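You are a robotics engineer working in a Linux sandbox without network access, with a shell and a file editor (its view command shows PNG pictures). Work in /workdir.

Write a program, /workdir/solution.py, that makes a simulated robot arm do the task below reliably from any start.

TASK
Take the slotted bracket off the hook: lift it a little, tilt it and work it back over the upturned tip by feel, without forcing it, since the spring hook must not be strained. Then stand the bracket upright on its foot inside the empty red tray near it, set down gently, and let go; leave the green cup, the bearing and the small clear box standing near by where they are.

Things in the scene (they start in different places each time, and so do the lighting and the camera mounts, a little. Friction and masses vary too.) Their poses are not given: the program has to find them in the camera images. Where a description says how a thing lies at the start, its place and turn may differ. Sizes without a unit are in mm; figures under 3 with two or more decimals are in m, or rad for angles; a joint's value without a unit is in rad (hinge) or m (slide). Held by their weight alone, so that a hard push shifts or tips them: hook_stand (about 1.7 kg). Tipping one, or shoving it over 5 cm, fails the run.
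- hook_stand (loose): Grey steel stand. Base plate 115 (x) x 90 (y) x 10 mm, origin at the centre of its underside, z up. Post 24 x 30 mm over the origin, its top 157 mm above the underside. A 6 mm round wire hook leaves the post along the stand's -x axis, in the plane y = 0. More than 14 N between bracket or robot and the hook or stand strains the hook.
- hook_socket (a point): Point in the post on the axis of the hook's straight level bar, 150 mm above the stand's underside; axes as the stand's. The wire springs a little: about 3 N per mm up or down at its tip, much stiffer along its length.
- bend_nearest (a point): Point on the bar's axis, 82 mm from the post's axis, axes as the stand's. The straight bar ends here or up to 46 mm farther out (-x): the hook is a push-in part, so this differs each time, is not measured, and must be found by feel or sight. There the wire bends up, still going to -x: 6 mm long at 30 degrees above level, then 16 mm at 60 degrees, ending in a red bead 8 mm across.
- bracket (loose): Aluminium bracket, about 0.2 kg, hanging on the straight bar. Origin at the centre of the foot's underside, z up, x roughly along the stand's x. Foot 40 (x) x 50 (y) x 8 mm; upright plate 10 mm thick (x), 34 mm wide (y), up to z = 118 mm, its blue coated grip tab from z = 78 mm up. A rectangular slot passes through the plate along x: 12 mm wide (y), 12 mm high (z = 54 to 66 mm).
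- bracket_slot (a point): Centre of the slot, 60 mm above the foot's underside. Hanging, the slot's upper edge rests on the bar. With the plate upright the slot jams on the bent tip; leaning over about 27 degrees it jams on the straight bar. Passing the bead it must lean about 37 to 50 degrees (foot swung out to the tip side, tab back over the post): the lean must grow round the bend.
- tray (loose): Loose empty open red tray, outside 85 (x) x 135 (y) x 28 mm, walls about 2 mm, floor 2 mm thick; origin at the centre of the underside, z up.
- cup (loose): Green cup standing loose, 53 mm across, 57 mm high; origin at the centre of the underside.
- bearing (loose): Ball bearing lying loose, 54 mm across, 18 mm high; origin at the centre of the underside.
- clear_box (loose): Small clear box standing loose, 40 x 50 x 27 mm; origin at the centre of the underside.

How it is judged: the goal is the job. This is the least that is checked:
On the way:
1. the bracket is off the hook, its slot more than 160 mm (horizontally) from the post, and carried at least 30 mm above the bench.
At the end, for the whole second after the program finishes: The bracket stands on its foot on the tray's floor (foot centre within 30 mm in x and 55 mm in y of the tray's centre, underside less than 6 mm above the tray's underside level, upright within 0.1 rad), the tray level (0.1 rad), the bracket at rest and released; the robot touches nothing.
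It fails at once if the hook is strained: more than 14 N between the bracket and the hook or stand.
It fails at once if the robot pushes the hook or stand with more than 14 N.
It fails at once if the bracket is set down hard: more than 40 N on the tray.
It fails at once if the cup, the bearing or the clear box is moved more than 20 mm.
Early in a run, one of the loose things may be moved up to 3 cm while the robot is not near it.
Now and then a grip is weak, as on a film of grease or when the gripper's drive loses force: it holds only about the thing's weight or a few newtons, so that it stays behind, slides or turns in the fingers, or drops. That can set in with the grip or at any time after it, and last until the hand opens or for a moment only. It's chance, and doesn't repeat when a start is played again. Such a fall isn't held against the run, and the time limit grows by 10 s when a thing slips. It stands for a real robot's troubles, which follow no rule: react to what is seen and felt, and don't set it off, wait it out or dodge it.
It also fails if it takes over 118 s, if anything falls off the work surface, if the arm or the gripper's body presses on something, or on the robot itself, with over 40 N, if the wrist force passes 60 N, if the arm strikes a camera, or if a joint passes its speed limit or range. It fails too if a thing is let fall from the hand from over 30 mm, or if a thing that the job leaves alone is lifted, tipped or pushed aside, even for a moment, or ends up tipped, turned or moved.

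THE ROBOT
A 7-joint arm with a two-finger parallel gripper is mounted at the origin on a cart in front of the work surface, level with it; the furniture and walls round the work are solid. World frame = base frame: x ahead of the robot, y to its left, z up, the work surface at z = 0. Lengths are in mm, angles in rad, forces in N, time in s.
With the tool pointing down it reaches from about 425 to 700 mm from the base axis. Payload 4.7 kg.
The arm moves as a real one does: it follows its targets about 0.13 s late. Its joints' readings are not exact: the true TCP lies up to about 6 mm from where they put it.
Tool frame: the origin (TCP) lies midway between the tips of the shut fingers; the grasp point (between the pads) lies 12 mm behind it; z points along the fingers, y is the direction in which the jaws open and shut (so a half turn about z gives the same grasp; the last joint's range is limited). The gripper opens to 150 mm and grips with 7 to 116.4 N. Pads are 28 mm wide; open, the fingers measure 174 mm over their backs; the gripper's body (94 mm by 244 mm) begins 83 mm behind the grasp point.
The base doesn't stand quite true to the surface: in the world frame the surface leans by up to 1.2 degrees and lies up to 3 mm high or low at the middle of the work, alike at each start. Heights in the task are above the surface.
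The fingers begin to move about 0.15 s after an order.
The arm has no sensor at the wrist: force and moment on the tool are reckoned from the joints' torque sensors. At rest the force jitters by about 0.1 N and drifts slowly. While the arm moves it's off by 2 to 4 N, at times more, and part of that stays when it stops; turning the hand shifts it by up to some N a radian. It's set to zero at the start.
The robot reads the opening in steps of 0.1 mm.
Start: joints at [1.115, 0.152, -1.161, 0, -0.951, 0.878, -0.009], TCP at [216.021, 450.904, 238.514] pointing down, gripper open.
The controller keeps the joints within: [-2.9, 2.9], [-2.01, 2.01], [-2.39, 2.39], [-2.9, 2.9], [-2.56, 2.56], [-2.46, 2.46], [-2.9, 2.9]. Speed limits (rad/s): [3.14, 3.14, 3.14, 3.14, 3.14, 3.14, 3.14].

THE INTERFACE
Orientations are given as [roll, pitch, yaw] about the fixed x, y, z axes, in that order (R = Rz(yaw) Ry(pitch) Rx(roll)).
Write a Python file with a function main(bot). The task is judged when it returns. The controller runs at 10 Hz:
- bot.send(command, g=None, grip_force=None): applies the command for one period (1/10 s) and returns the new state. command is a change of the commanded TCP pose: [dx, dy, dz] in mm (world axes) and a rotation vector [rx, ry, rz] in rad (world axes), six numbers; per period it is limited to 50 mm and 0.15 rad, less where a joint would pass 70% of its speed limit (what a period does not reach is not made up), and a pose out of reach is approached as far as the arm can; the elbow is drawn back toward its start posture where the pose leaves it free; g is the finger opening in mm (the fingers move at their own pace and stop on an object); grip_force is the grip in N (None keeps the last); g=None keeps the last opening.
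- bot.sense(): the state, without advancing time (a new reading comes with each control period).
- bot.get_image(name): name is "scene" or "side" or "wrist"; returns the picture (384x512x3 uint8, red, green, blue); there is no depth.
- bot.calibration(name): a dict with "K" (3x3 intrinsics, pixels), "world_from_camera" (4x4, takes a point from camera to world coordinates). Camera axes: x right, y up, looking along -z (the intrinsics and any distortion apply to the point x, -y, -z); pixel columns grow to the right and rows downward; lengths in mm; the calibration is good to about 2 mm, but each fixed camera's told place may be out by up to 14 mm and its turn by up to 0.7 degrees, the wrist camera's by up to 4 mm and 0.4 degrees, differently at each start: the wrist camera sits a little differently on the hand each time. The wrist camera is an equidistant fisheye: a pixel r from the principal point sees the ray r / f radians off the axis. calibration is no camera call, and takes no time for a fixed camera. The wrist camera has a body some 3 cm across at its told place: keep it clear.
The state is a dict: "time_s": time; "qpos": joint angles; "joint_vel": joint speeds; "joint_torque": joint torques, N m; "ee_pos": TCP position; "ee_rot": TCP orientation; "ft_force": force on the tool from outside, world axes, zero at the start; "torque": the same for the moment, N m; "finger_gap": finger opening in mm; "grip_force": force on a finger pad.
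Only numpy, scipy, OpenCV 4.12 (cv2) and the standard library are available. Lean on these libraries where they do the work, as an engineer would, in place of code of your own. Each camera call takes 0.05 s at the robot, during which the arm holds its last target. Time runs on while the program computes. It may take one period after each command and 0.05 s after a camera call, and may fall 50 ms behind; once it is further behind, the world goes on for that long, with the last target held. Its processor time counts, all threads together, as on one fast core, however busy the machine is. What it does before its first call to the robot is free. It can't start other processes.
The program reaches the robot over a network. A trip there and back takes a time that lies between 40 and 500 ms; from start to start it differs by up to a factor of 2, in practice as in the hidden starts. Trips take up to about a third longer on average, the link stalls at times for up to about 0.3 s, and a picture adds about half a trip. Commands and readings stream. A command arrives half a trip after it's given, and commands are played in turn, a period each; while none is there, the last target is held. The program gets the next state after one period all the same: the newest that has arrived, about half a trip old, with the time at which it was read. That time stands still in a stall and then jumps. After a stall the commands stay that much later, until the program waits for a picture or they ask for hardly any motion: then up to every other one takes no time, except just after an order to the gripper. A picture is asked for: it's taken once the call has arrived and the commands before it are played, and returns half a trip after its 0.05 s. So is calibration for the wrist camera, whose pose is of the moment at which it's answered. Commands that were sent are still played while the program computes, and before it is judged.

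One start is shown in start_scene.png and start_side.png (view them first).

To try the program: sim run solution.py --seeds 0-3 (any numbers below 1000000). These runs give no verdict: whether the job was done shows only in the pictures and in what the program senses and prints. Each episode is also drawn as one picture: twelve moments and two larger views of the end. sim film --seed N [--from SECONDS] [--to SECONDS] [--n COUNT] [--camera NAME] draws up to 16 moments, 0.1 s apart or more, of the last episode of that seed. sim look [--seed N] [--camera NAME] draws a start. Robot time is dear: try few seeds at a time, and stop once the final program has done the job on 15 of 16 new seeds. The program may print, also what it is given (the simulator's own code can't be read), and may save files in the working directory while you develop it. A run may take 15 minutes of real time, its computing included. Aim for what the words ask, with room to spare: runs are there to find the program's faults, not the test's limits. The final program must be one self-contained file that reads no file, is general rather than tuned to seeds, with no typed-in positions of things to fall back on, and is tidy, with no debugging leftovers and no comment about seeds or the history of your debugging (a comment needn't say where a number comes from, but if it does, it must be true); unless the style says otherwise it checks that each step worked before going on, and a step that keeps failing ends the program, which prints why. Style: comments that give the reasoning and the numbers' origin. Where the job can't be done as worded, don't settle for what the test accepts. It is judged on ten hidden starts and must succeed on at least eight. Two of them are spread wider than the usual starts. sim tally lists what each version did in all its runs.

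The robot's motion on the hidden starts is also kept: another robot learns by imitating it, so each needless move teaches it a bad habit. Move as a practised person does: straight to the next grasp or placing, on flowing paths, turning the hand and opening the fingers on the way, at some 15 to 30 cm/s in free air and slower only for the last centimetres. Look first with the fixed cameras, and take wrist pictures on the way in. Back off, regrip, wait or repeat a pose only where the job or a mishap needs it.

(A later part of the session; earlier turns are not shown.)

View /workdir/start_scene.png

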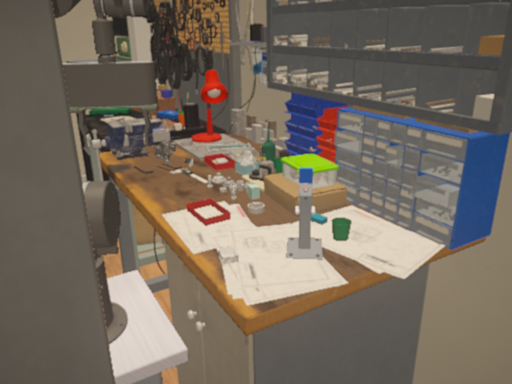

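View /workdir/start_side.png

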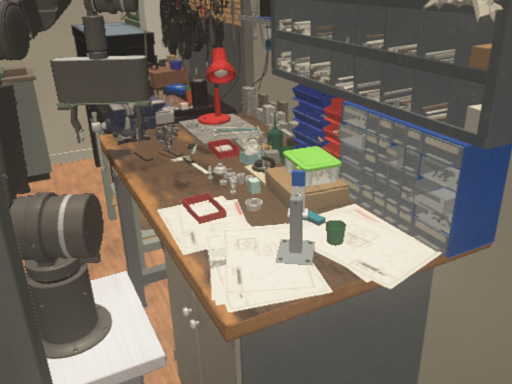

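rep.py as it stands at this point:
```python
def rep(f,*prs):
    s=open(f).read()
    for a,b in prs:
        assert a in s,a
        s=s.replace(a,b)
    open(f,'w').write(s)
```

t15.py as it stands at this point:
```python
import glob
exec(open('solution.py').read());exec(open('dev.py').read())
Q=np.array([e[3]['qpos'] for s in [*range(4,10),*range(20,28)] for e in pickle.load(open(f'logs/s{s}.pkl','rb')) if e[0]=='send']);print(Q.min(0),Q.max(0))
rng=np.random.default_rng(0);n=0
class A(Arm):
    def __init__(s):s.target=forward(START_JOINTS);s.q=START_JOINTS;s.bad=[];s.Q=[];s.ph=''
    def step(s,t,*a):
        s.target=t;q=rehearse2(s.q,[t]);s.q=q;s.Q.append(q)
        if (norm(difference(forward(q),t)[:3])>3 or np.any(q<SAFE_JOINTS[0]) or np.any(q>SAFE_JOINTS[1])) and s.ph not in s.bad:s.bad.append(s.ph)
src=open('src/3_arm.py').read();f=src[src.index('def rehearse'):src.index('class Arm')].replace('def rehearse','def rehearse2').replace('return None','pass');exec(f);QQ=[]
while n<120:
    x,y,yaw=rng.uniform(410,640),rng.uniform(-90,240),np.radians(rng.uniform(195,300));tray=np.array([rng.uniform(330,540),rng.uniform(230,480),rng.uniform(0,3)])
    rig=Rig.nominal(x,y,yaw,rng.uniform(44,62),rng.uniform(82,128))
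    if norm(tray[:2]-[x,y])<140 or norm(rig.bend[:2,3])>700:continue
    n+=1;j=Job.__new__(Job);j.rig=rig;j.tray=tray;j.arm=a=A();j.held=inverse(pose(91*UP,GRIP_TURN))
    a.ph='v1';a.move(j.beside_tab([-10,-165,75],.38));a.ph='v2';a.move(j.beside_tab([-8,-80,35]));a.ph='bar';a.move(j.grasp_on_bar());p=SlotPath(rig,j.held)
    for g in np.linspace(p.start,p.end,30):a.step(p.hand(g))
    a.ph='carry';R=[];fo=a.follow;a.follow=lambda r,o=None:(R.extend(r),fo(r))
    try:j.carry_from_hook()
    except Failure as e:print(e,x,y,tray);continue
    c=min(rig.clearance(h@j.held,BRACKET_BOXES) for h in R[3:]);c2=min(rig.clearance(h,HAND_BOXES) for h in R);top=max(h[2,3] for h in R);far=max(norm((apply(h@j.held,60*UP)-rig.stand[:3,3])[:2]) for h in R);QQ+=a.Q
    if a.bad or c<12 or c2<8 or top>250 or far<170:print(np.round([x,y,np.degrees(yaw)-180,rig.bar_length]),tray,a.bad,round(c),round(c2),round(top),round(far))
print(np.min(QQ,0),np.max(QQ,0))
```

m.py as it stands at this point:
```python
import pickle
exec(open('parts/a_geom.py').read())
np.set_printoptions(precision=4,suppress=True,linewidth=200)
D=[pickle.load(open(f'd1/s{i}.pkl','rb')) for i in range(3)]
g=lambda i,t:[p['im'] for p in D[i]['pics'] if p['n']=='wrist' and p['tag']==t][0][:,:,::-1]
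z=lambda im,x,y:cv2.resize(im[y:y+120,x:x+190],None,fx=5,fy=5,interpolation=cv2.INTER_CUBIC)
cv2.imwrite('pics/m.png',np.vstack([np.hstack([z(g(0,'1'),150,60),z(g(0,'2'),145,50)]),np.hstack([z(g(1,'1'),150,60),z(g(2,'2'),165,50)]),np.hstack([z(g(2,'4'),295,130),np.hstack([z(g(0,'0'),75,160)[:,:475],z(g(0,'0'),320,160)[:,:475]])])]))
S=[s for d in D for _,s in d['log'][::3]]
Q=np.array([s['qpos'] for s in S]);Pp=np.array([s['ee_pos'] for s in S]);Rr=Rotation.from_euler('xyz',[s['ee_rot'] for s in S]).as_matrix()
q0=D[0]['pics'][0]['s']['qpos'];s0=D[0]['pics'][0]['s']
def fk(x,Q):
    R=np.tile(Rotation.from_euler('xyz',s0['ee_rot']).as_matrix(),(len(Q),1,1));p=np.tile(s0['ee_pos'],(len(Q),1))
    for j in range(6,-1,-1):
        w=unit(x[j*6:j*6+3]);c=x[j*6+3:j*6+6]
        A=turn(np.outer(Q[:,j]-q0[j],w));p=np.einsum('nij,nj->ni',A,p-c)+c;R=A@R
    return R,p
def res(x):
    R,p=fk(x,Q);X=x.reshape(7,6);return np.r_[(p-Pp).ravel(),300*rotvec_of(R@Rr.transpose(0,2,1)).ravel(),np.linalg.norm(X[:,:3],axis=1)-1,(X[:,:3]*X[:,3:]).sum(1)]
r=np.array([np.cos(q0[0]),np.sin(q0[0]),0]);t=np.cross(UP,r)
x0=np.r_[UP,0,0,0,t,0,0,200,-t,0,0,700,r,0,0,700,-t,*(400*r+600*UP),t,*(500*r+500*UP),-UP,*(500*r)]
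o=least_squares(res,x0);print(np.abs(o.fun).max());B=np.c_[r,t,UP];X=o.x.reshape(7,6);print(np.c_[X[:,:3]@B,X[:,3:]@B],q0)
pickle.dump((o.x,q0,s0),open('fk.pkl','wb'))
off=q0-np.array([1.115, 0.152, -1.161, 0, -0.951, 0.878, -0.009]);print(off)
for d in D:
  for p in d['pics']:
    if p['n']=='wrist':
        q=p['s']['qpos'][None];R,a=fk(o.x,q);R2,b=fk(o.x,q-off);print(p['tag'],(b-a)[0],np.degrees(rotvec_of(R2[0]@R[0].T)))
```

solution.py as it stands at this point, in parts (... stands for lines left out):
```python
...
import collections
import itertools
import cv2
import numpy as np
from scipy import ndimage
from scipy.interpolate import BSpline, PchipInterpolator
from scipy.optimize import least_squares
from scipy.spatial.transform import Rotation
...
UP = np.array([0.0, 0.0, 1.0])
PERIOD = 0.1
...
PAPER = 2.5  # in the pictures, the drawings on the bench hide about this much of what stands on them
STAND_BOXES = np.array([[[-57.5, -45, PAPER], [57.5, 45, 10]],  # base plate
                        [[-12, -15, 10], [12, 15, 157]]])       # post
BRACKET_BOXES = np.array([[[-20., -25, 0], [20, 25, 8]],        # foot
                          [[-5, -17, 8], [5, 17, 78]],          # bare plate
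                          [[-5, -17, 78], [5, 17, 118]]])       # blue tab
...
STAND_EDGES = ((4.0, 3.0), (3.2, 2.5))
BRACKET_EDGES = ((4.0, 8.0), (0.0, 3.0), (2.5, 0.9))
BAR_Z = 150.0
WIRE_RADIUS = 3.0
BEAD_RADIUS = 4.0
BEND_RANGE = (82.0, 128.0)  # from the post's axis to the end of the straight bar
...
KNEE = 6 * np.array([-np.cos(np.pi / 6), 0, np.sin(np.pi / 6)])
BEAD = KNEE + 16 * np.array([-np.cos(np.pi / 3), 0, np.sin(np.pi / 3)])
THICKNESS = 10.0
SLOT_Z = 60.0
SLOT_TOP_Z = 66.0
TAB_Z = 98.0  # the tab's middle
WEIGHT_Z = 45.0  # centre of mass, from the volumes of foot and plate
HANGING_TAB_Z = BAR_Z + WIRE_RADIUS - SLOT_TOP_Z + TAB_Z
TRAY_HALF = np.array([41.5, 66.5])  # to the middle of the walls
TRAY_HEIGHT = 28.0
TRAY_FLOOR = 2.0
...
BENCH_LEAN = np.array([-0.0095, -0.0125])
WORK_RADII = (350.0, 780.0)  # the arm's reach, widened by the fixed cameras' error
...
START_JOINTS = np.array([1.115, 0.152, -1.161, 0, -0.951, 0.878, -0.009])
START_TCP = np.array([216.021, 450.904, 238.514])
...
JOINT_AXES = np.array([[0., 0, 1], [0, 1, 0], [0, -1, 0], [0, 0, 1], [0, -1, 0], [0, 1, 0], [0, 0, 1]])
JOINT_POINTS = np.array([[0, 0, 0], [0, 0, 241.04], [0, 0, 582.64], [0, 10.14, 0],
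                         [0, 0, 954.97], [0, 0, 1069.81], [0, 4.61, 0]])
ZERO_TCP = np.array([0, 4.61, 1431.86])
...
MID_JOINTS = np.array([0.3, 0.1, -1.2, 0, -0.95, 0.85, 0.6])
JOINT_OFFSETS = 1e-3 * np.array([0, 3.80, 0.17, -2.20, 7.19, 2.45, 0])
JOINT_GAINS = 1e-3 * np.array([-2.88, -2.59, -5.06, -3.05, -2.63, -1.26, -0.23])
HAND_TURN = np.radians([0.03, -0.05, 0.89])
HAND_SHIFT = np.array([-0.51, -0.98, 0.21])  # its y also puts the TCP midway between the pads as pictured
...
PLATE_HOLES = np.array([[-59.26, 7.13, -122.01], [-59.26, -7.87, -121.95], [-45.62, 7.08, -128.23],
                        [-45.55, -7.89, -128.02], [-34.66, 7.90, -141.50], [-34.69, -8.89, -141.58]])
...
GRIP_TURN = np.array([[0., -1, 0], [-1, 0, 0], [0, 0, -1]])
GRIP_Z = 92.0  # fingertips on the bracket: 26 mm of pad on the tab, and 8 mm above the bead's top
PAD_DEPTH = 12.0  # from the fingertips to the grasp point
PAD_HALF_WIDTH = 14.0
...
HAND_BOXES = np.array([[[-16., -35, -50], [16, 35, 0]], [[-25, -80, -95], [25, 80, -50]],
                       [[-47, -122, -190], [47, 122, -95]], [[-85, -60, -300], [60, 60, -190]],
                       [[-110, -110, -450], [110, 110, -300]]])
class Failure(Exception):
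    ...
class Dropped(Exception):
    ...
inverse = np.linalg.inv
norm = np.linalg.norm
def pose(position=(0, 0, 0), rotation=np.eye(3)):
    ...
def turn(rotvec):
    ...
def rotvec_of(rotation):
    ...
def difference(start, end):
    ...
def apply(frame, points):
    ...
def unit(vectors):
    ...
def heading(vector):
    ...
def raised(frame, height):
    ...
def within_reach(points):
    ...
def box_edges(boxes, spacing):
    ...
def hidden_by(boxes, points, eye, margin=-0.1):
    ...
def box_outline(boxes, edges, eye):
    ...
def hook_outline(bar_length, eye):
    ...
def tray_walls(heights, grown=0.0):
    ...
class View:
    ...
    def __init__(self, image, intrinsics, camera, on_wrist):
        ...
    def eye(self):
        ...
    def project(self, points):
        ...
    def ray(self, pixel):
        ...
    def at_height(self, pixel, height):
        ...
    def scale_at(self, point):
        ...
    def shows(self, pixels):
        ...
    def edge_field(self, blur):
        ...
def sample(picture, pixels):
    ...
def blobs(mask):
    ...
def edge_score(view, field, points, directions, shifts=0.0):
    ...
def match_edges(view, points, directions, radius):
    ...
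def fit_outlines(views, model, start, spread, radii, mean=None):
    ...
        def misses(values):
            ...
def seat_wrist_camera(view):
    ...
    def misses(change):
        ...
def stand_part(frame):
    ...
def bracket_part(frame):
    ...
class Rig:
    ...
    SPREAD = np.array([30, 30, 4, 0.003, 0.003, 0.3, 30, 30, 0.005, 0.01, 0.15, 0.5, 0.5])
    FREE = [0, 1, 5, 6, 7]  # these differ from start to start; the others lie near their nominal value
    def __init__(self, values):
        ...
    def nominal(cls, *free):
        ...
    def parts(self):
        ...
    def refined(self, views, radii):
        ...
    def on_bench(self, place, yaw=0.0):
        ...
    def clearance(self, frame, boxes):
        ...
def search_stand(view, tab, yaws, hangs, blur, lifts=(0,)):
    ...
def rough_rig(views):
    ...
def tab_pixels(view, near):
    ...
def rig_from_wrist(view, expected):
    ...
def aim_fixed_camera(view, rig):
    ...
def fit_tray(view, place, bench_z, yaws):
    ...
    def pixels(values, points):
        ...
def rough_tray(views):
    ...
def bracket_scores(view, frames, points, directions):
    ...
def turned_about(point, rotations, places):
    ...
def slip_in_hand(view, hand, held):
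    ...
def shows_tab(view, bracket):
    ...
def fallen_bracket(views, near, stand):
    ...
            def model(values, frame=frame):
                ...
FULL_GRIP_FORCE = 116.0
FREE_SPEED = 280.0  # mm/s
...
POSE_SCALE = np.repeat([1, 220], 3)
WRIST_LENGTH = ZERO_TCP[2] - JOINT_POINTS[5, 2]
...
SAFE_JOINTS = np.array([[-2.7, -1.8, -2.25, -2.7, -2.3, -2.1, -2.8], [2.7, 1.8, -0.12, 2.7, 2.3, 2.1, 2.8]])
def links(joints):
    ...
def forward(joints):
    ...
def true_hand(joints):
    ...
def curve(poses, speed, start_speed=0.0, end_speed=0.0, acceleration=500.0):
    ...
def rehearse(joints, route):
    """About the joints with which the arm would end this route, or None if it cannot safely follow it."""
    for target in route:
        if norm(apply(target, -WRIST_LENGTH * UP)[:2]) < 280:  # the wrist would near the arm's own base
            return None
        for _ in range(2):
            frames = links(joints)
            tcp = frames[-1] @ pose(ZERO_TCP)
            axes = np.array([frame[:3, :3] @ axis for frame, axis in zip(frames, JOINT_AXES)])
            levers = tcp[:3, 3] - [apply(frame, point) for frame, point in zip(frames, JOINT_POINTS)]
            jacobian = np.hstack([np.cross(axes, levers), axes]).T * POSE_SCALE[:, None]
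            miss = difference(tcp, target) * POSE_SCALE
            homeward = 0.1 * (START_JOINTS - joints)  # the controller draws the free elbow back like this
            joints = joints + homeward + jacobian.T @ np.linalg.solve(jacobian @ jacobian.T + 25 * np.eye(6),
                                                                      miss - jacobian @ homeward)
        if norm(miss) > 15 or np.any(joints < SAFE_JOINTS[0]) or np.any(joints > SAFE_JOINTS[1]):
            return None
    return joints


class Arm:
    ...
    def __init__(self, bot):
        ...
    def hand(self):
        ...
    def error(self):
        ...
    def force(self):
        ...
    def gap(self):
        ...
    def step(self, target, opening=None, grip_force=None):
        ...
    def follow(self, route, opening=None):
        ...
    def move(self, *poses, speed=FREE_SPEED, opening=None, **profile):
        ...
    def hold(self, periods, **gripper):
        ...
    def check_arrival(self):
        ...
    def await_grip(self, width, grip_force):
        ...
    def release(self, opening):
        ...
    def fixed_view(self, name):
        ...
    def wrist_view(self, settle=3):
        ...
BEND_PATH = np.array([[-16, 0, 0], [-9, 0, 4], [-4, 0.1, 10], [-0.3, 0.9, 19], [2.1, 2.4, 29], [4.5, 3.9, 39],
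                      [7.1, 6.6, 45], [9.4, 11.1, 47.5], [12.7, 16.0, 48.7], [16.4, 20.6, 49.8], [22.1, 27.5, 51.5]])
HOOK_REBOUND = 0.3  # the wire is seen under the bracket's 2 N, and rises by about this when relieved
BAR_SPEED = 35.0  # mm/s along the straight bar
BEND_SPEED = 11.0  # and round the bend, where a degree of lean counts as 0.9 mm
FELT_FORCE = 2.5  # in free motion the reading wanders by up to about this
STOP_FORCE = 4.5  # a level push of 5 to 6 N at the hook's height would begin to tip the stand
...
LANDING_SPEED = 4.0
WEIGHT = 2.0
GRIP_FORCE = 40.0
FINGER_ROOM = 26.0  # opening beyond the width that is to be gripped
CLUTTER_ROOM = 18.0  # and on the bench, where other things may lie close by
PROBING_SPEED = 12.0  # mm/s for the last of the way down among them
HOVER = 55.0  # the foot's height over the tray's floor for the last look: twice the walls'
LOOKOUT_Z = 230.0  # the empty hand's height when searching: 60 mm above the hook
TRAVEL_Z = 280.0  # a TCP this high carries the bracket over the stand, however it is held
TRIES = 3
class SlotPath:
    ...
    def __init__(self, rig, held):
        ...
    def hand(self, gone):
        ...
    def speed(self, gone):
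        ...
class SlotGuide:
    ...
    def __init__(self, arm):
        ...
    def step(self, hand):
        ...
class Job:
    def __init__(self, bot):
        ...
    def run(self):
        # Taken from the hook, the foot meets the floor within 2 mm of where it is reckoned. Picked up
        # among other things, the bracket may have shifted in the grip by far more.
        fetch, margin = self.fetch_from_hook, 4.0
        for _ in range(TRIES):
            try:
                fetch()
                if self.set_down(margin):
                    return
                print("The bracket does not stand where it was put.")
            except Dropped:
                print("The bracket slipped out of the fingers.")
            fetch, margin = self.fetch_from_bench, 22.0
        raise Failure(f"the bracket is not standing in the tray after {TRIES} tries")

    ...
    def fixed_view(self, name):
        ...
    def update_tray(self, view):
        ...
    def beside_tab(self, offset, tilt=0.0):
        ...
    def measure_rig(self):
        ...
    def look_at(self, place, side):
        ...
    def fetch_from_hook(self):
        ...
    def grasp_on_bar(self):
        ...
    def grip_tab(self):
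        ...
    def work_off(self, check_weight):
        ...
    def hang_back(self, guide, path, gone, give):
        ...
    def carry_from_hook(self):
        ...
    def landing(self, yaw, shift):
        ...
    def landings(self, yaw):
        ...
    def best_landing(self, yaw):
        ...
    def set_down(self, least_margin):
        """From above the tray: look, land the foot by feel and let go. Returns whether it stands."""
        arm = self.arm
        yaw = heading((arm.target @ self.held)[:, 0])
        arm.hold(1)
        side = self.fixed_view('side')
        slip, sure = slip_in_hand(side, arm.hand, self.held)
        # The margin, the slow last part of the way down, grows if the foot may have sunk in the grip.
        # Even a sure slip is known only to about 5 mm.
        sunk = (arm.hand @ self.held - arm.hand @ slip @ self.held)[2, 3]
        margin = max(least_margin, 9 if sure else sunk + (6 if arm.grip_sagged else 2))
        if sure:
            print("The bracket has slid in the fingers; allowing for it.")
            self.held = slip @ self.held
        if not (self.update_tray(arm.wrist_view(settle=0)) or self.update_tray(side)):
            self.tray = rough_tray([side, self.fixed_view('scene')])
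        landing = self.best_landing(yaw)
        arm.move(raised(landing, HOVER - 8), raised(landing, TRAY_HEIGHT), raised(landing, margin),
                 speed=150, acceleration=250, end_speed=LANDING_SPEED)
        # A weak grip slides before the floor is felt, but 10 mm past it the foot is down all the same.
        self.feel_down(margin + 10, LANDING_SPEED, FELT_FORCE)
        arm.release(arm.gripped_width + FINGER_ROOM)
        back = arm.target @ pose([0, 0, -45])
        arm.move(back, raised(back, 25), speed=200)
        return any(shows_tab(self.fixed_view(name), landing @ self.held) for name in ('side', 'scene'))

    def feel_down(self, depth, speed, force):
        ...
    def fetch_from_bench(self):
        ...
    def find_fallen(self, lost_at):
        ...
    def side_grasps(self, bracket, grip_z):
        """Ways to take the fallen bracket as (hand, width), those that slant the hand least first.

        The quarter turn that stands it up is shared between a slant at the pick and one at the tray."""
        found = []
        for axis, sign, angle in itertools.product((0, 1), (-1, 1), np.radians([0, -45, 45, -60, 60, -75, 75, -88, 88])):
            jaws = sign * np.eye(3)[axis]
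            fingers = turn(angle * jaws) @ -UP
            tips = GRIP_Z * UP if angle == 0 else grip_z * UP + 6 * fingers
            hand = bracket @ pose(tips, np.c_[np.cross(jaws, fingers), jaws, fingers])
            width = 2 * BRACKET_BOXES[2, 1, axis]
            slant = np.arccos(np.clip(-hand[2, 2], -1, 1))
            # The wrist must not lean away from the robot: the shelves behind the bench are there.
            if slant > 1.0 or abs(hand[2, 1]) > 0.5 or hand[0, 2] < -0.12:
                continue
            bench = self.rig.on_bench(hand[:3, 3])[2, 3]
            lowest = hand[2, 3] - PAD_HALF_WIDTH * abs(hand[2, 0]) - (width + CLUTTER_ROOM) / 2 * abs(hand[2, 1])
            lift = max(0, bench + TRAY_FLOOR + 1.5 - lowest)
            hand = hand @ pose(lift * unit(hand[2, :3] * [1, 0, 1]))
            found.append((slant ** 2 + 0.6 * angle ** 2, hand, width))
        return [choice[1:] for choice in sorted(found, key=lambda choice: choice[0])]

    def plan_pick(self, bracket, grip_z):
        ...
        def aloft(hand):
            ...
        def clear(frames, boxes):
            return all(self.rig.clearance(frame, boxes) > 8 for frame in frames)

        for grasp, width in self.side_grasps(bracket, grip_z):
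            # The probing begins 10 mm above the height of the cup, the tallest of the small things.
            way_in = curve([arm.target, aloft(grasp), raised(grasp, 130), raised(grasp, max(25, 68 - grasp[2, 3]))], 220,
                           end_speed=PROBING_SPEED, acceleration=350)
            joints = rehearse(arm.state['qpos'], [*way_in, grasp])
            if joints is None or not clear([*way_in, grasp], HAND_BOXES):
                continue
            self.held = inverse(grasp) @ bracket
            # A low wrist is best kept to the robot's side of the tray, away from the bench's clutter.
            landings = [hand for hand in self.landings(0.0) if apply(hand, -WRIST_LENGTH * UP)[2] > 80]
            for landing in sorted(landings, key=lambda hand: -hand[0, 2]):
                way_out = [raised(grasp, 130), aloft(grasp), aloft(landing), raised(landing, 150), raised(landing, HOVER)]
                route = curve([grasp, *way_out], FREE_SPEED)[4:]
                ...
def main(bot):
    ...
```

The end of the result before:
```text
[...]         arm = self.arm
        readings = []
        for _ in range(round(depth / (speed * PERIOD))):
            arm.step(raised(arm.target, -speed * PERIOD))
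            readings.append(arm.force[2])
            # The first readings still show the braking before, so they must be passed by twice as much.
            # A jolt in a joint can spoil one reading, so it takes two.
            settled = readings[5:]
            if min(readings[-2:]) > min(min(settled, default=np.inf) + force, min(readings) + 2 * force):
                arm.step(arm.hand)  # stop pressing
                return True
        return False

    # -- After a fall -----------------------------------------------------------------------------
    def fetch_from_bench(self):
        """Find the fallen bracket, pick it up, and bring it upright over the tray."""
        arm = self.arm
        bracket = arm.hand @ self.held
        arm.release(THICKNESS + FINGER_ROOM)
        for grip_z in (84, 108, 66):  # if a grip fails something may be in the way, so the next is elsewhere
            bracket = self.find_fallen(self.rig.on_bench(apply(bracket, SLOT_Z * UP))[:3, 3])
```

```bash
cd /workdir; python3 - <<'E'
from rep import rep
rep('src/4_job.py',("""        if not (self.update_tray(arm.wrist_view(settle=0)) or self.update_tray(side)):
            self.tray = rough_tray([side, self.fixed_view('scene')])
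""","""        if not self.update_tray(arm.wrist_view(settle=0)):
            if not self.update_tray(side):
                self.tray = rough_tray([side, self.fixed_view('scene')])
            # That may be a centimetre out. If the hand points down, a step aside uncovers the tray.
            if arm.target[2, 2] < -0.9:
                arm.move(raised(self.best_landing(yaw), HOVER) @ pose([0, 35, 0]))
                self.update_tray(arm.wrist_view())
"""),
("        for axis, sign, angle in itertools.product((0, 1), (-1, 1), np.radians([0, -45, 45, -60, 60, -75, 75, -88, 88])):","        angles = np.radians([0, -45, 45, -60, 60, -75, 75, -88, 88])  # between the fingers and the plate\n        for axis, sign, angle in itertools.product((0, 1), (-1, 1), angles):"),
("raised(grasp, max(25, 68 - grasp[2, 3]))], 220,\n                           end","raised(grasp, max(25, 68 - grasp[2, 3]))],\n                           220, end"),
("aloft(landing), raised(landing, 150), raised","aloft(landing),\n                           raised(landing, 150), raised"),
("meets the floor within 2 mm","meets the floor within 3 mm"),("# the controller draws","# the controller draws") if False else ("TRIES = 3","TRIES = 3"))
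rep('src/3_arm.py',("# the controller draws the free elbow back like this","# the controller, too, draws the free elbow back"))
E
cat src/*.py > solution.py; awk 'length>120' solution.py; sim run solution.py --seeds 200-207 | sed 's/(forces smoothed.*limit)//' | grep -v printed: | tee out1.txt
cat > ends.py <<'E'
import sys,re,cv2,numpy as np
T=[]
for s,f in re.findall(r'seed (\d+) drawn, picture: (\S+)',open(sys.argv[1]).read()):
    im=cv2.imread(f);t=np.hstack([cv2.resize(im[75:185,85:255],(464,300),interpolation=cv2.INTER_CUBIC),cv2.resize(im[525:635,985:1155],(464,300),interpolation=cv2.INTER_CUBIC)]);t=cv2.convertScaleAbs(t,alpha=1.5);cv2.putText(t,s,(5,25),0,.8,(255,255,255),2);T.append(t)
T+=[T[0]*0]*(len(T)%2);cv2.imwrite('pics/m.png',np.vstack([np.hstack(T[i:i+2]) for i in range(0,len(T),2)]))
E
python3 ends.py out1.txt
```

View /workdir/pics/m.png

```text
seed 200: ran (26.39 s, 0.68 s of it while the program computed)
  peaks : {'wrist_N': 11.19, 'joint_speed': 0.35}
    The bracket stands in the tray.
seed 201: ran (28.7 s, 0.76 s of it while the program computed)
  peaks : {'wrist_N': 9.14, 'joint_speed': 0.38}
    The bracket stands in the tray.
seed 202: ran (28.25 s, 0.76 s of it while the program computed)
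  peaks : {'wrist_N': 14.39, 'joint_speed': 0.34}
    The bracket stands in the tray.
seed 203: ran (27.35 s, 0.75 s of it while the program computed)
  peaks : {'wrist_N': 9.91, 'joint_speed': 0.44}
    The bracket stands in the tray.
seed 204: ran (27.34 s, 0.92 s of it while the program computed)
  peaks : {'wrist_N': 9.09, 'joint_speed': 0.42}
    The bracket stands in the tray.
seed 205: ran (28.88 s, 0.84 s of it while the program computed)
  peaks : {'wrist_N': 4.98, 'joint_speed': 0.32}
    The bracket has slid in the fingers; allowing for it.
    The bracket stands in the tray.
seed 206: ran (27.47 s, 0.73 s of it while the program computed)
  peaks : {'wrist_N': 9.93, 'joint_speed': 0.32}
    The bracket stands in the tray.
seed 207: ran (26.33 s, 0.69 s of it while the program computed)
  peaks : {'wrist_N': 11.55, 'joint_speed': 0.37}
    The bracket stands in the tray.
seed 200 drawn, picture: /workdir/pics/film_82_200.png
seed 201 drawn, picture: /workdir/pics/film_82_201.png
seed 202 drawn, picture: /workdir/pics/film_82_202.png
seed 203 drawn, picture: /workdir/pics/film_82_203.png
seed 204 drawn, picture: /workdir/pics/film_82_204.png
seed 205 drawn, picture: /workdir/pics/film_82_205.png
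seed 206 drawn, picture: /workdir/pics/film_82_206.png
seed 207 drawn, picture: /workdir/pics/film_82_207.png
8 run
```

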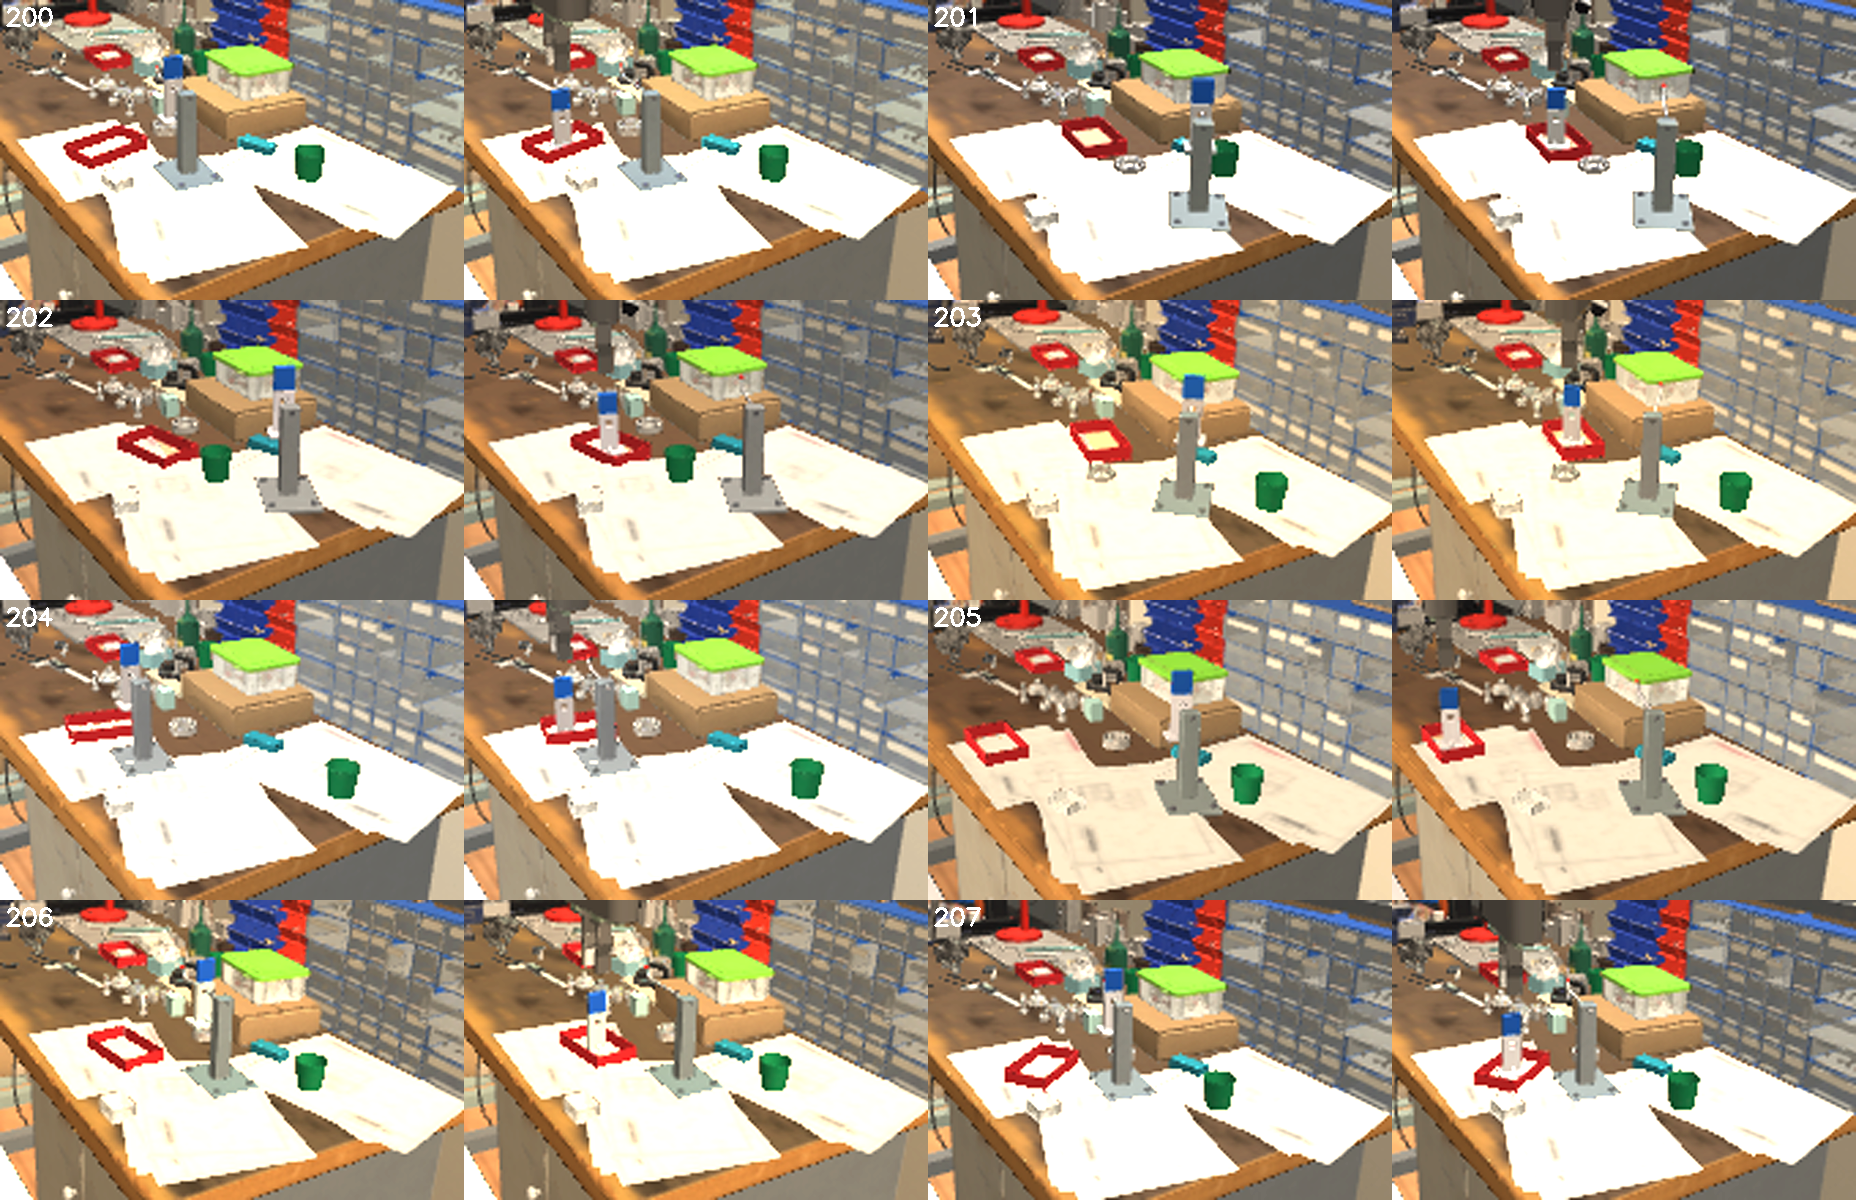

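```bash
cd /workdir && cat src/*.py | cmp - solution.py && sim run solution.py --seeds 208-215 | sed 's/(forces smoothed.*limit)//' | grep -v printed: | tee out2.txt; python3 ends.py out2.txt
```

```text
seed 208: ran (27.12 s, 0.75 s of it while the program computed)
  peaks : {'wrist_N': 11.82, 'joint_speed': 0.32}
    The bracket stands in the tray.
seed 209: ran (26.83 s, 0.73 s of it while the program computed)
  peaks : {'wrist_N': 9.9, 'joint_speed': 0.37}
    The bracket stands in the tray.
seed 210: ran (26.51 s, 0.74 s of it while the program computed)
  peaks : {'wrist_N': 11.78, 'joint_speed': 0.43}
    The bracket stands in the tray.
seed 211: ran (30.12 s, 0.63 s of it while the program computed)
  peaks : {'wrist_N': 9.78, 'joint_speed': 0.47}
    Gripping anew: weak grip.
    The bracket stands in the tray.
seed 212: ran (30.47 s, 0.82 s of it while the program computed)
  peaks : {'wrist_N': 9.38, 'joint_speed': 0.34}
    Gripping anew: weak grip.
    The bracket stands in the tray.
seed 213: ran (26.51 s, 0.81 s of it while the program computed)
  peaks : {'wrist_N': 8.65, 'joint_speed': 0.39}
    The bracket stands in the tray.
seed 214: ran (27.93 s, 0.84 s of it while the program computed)
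  peaks : {'wrist_N': 13.22, 'joint_speed': 0.31}
    The bracket stands in the tray.
seed 215: ran (26.18 s, 0.8 s of it while the program computed)
  peaks : {'wrist_N': 7.11, 'joint_speed': 0.31}
    The bracket stands in the tray.
seed 208 drawn, picture: /workdir/pics/film_90_208.png
seed 209 drawn, picture: /workdir/pics/film_90_209.png
seed 210 drawn, picture: /workdir/pics/film_90_210.png
seed 211 drawn, picture: /workdir/pics/film_90_211.png
seed 212 drawn, picture: /workdir/pics/film_90_212.png
seed 213 drawn, picture: /workdir/pics/film_90_213.png
seed 214 drawn, picture: /workdir/pics/film_90_214.png
seed 215 drawn, picture: /workdir/pics/film_90_215.png
8 run
```

```bash
cd /workdir && python3 ends.py out2.txt; ls -la pics/m.png; tail -3 out2.txt; sim tally | tail -15
```

View /workdir/pics/m.png

```text
-rw-r--r-- 1 agent agent 3130203 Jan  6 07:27 pics/m.png
seed 214 drawn, picture: /workdir/pics/film_90_214.png
seed 215 drawn, picture: /workdir/pics/film_90_215.png
8 run
versions 1-1: 12 runs
version 2, probe1.py: 3 runs, on seeds 0-2; peak wrist force 3 N, highest fall 0 mm, largest shift of a thing to be left alone 0 mm
version 3, probe2.py: 2 runs, on seeds 3-4; peak wrist force 33 N, highest fall 0 mm, largest shift of a thing to be left alone 0 mm
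version 4, logged.py: 4 runs, on seeds 0-3; peak wrist force 12 N, highest fall 0 mm, largest shift of a thing to be left alone 0 mm
version 5, logged.py: 6 runs, on seeds 4-9; peak wrist force 12 N, highest fall 0 mm, largest shift of a thing to be left alone 0 mm
version 6, logged.py: 6 runs, on seeds 0-5; peak wrist force 5 N, highest fall 0 mm, largest shift of a thing to be left alone 0 mm
version 7, logged.py: 6 runs, on seeds 0-5; peak wrist force 7 N, highest fall 1 mm, largest shift of a thing to be left alone 0 mm
version 8, logged.py: 4 runs, on seeds 0-3; peak wrist force 14 N, highest fall 88 mm, largest shift of a thing to be left alone 0 mm
version 9, logged.py: 6 runs, on seeds 1-6; peak wrist force 60 N, highest fall 93 mm, largest shift of a thing to be left alone 0 mm
version 10, logged.py: 7 runs, on seeds 1-2,7-11; peak wrist force 27 N, highest fall 97 mm, largest shift of a thing to be left alone 1 mm
version 11, logged.py: 4 runs, on seeds 4-7; peak wrist force 9 N, highest fall 0 mm, largest shift of a thing to be left alone 0 mm
version 12, logged.py: 14 runs, on seeds 4-9,20-27; peak wrist force 11 N, highest fall 1 mm, largest shift of a thing to be left alone 0 mm
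version 13, solution.py as it stands: 16 runs, on seeds 200-215; peak wrist force 14 N, highest fall 0 mm, largest shift of a thing to be left alone 0 mm
```

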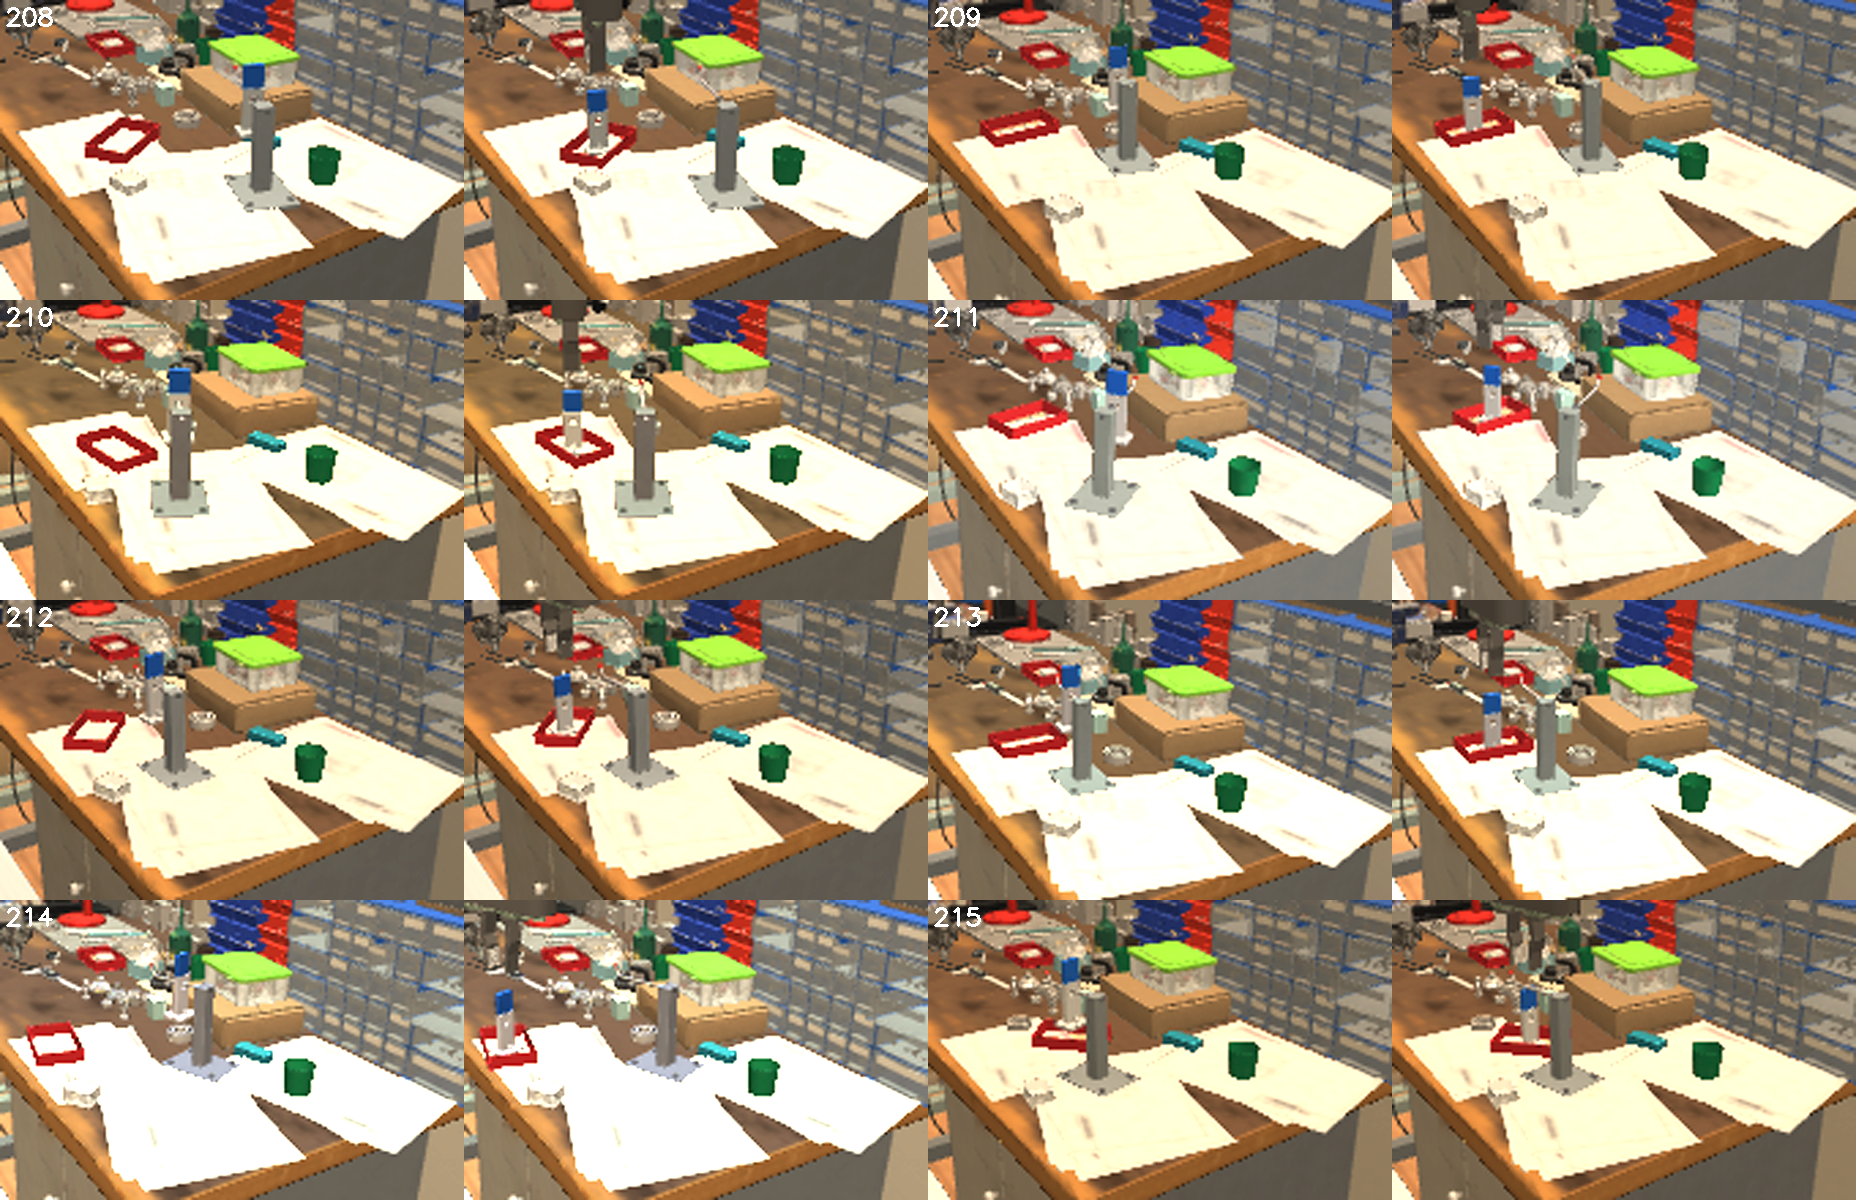

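```bash
cd /workdir && python3 -m py_compile solution.py && wc -l solution.py && grep -nEi "seed|debug|pickle|imwrite|open\(|TODO" solution.py; grep -nE "^(import|from) " solution.py; grep -hE "ran \(|Gripping|slid" out1.txt out2.txt
```

```text
1273 solution.py
10:import collections
11:import itertools
13:import cv2
14:import numpy as np
15:from scipy import ndimage
16:from scipy.interpolate import BSpline, PchipInterpolator
17:from scipy.optimize import least_squares
18:from scipy.spatial.transform import Rotation
seed 200: ran (26.39 s, 0.68 s of it while the program computed)
seed 201: ran (28.7 s, 0.76 s of it while the program computed)
seed 202: ran (28.25 s, 0.76 s of it while the program computed)
seed 203: ran (27.35 s, 0.75 s of it while the program computed)
seed 204: ran (27.34 s, 0.92 s of it while the program computed)
seed 205: ran (28.88 s, 0.84 s of it while the program computed)
    The bracket has slid in the fingers; allowing for it.
seed 206: ran (27.47 s, 0.73 s of it while the program computed)
seed 207: ran (26.33 s, 0.69 s of it while the program computed)
seed 208: ran (27.12 s, 0.75 s of it while the program computed)
seed 209: ran (26.83 s, 0.73 s of it while the program computed)
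seed 210: ran (26.51 s, 0.74 s of it while the program computed)
seed 211: ran (30.12 s, 0.63 s of it while the program computed)
    Gripping anew: weak grip.
seed 212: ran (30.47 s, 0.82 s of it while the program computed)
    Gripping anew: weak grip.
seed 213: ran (26.51 s, 0.81 s of it while the program computed)
seed 214: ran (27.93 s, 0.84 s of it while the program computed)
seed 215: ran (26.18 s, 0.8 s of it while the program computed)
```

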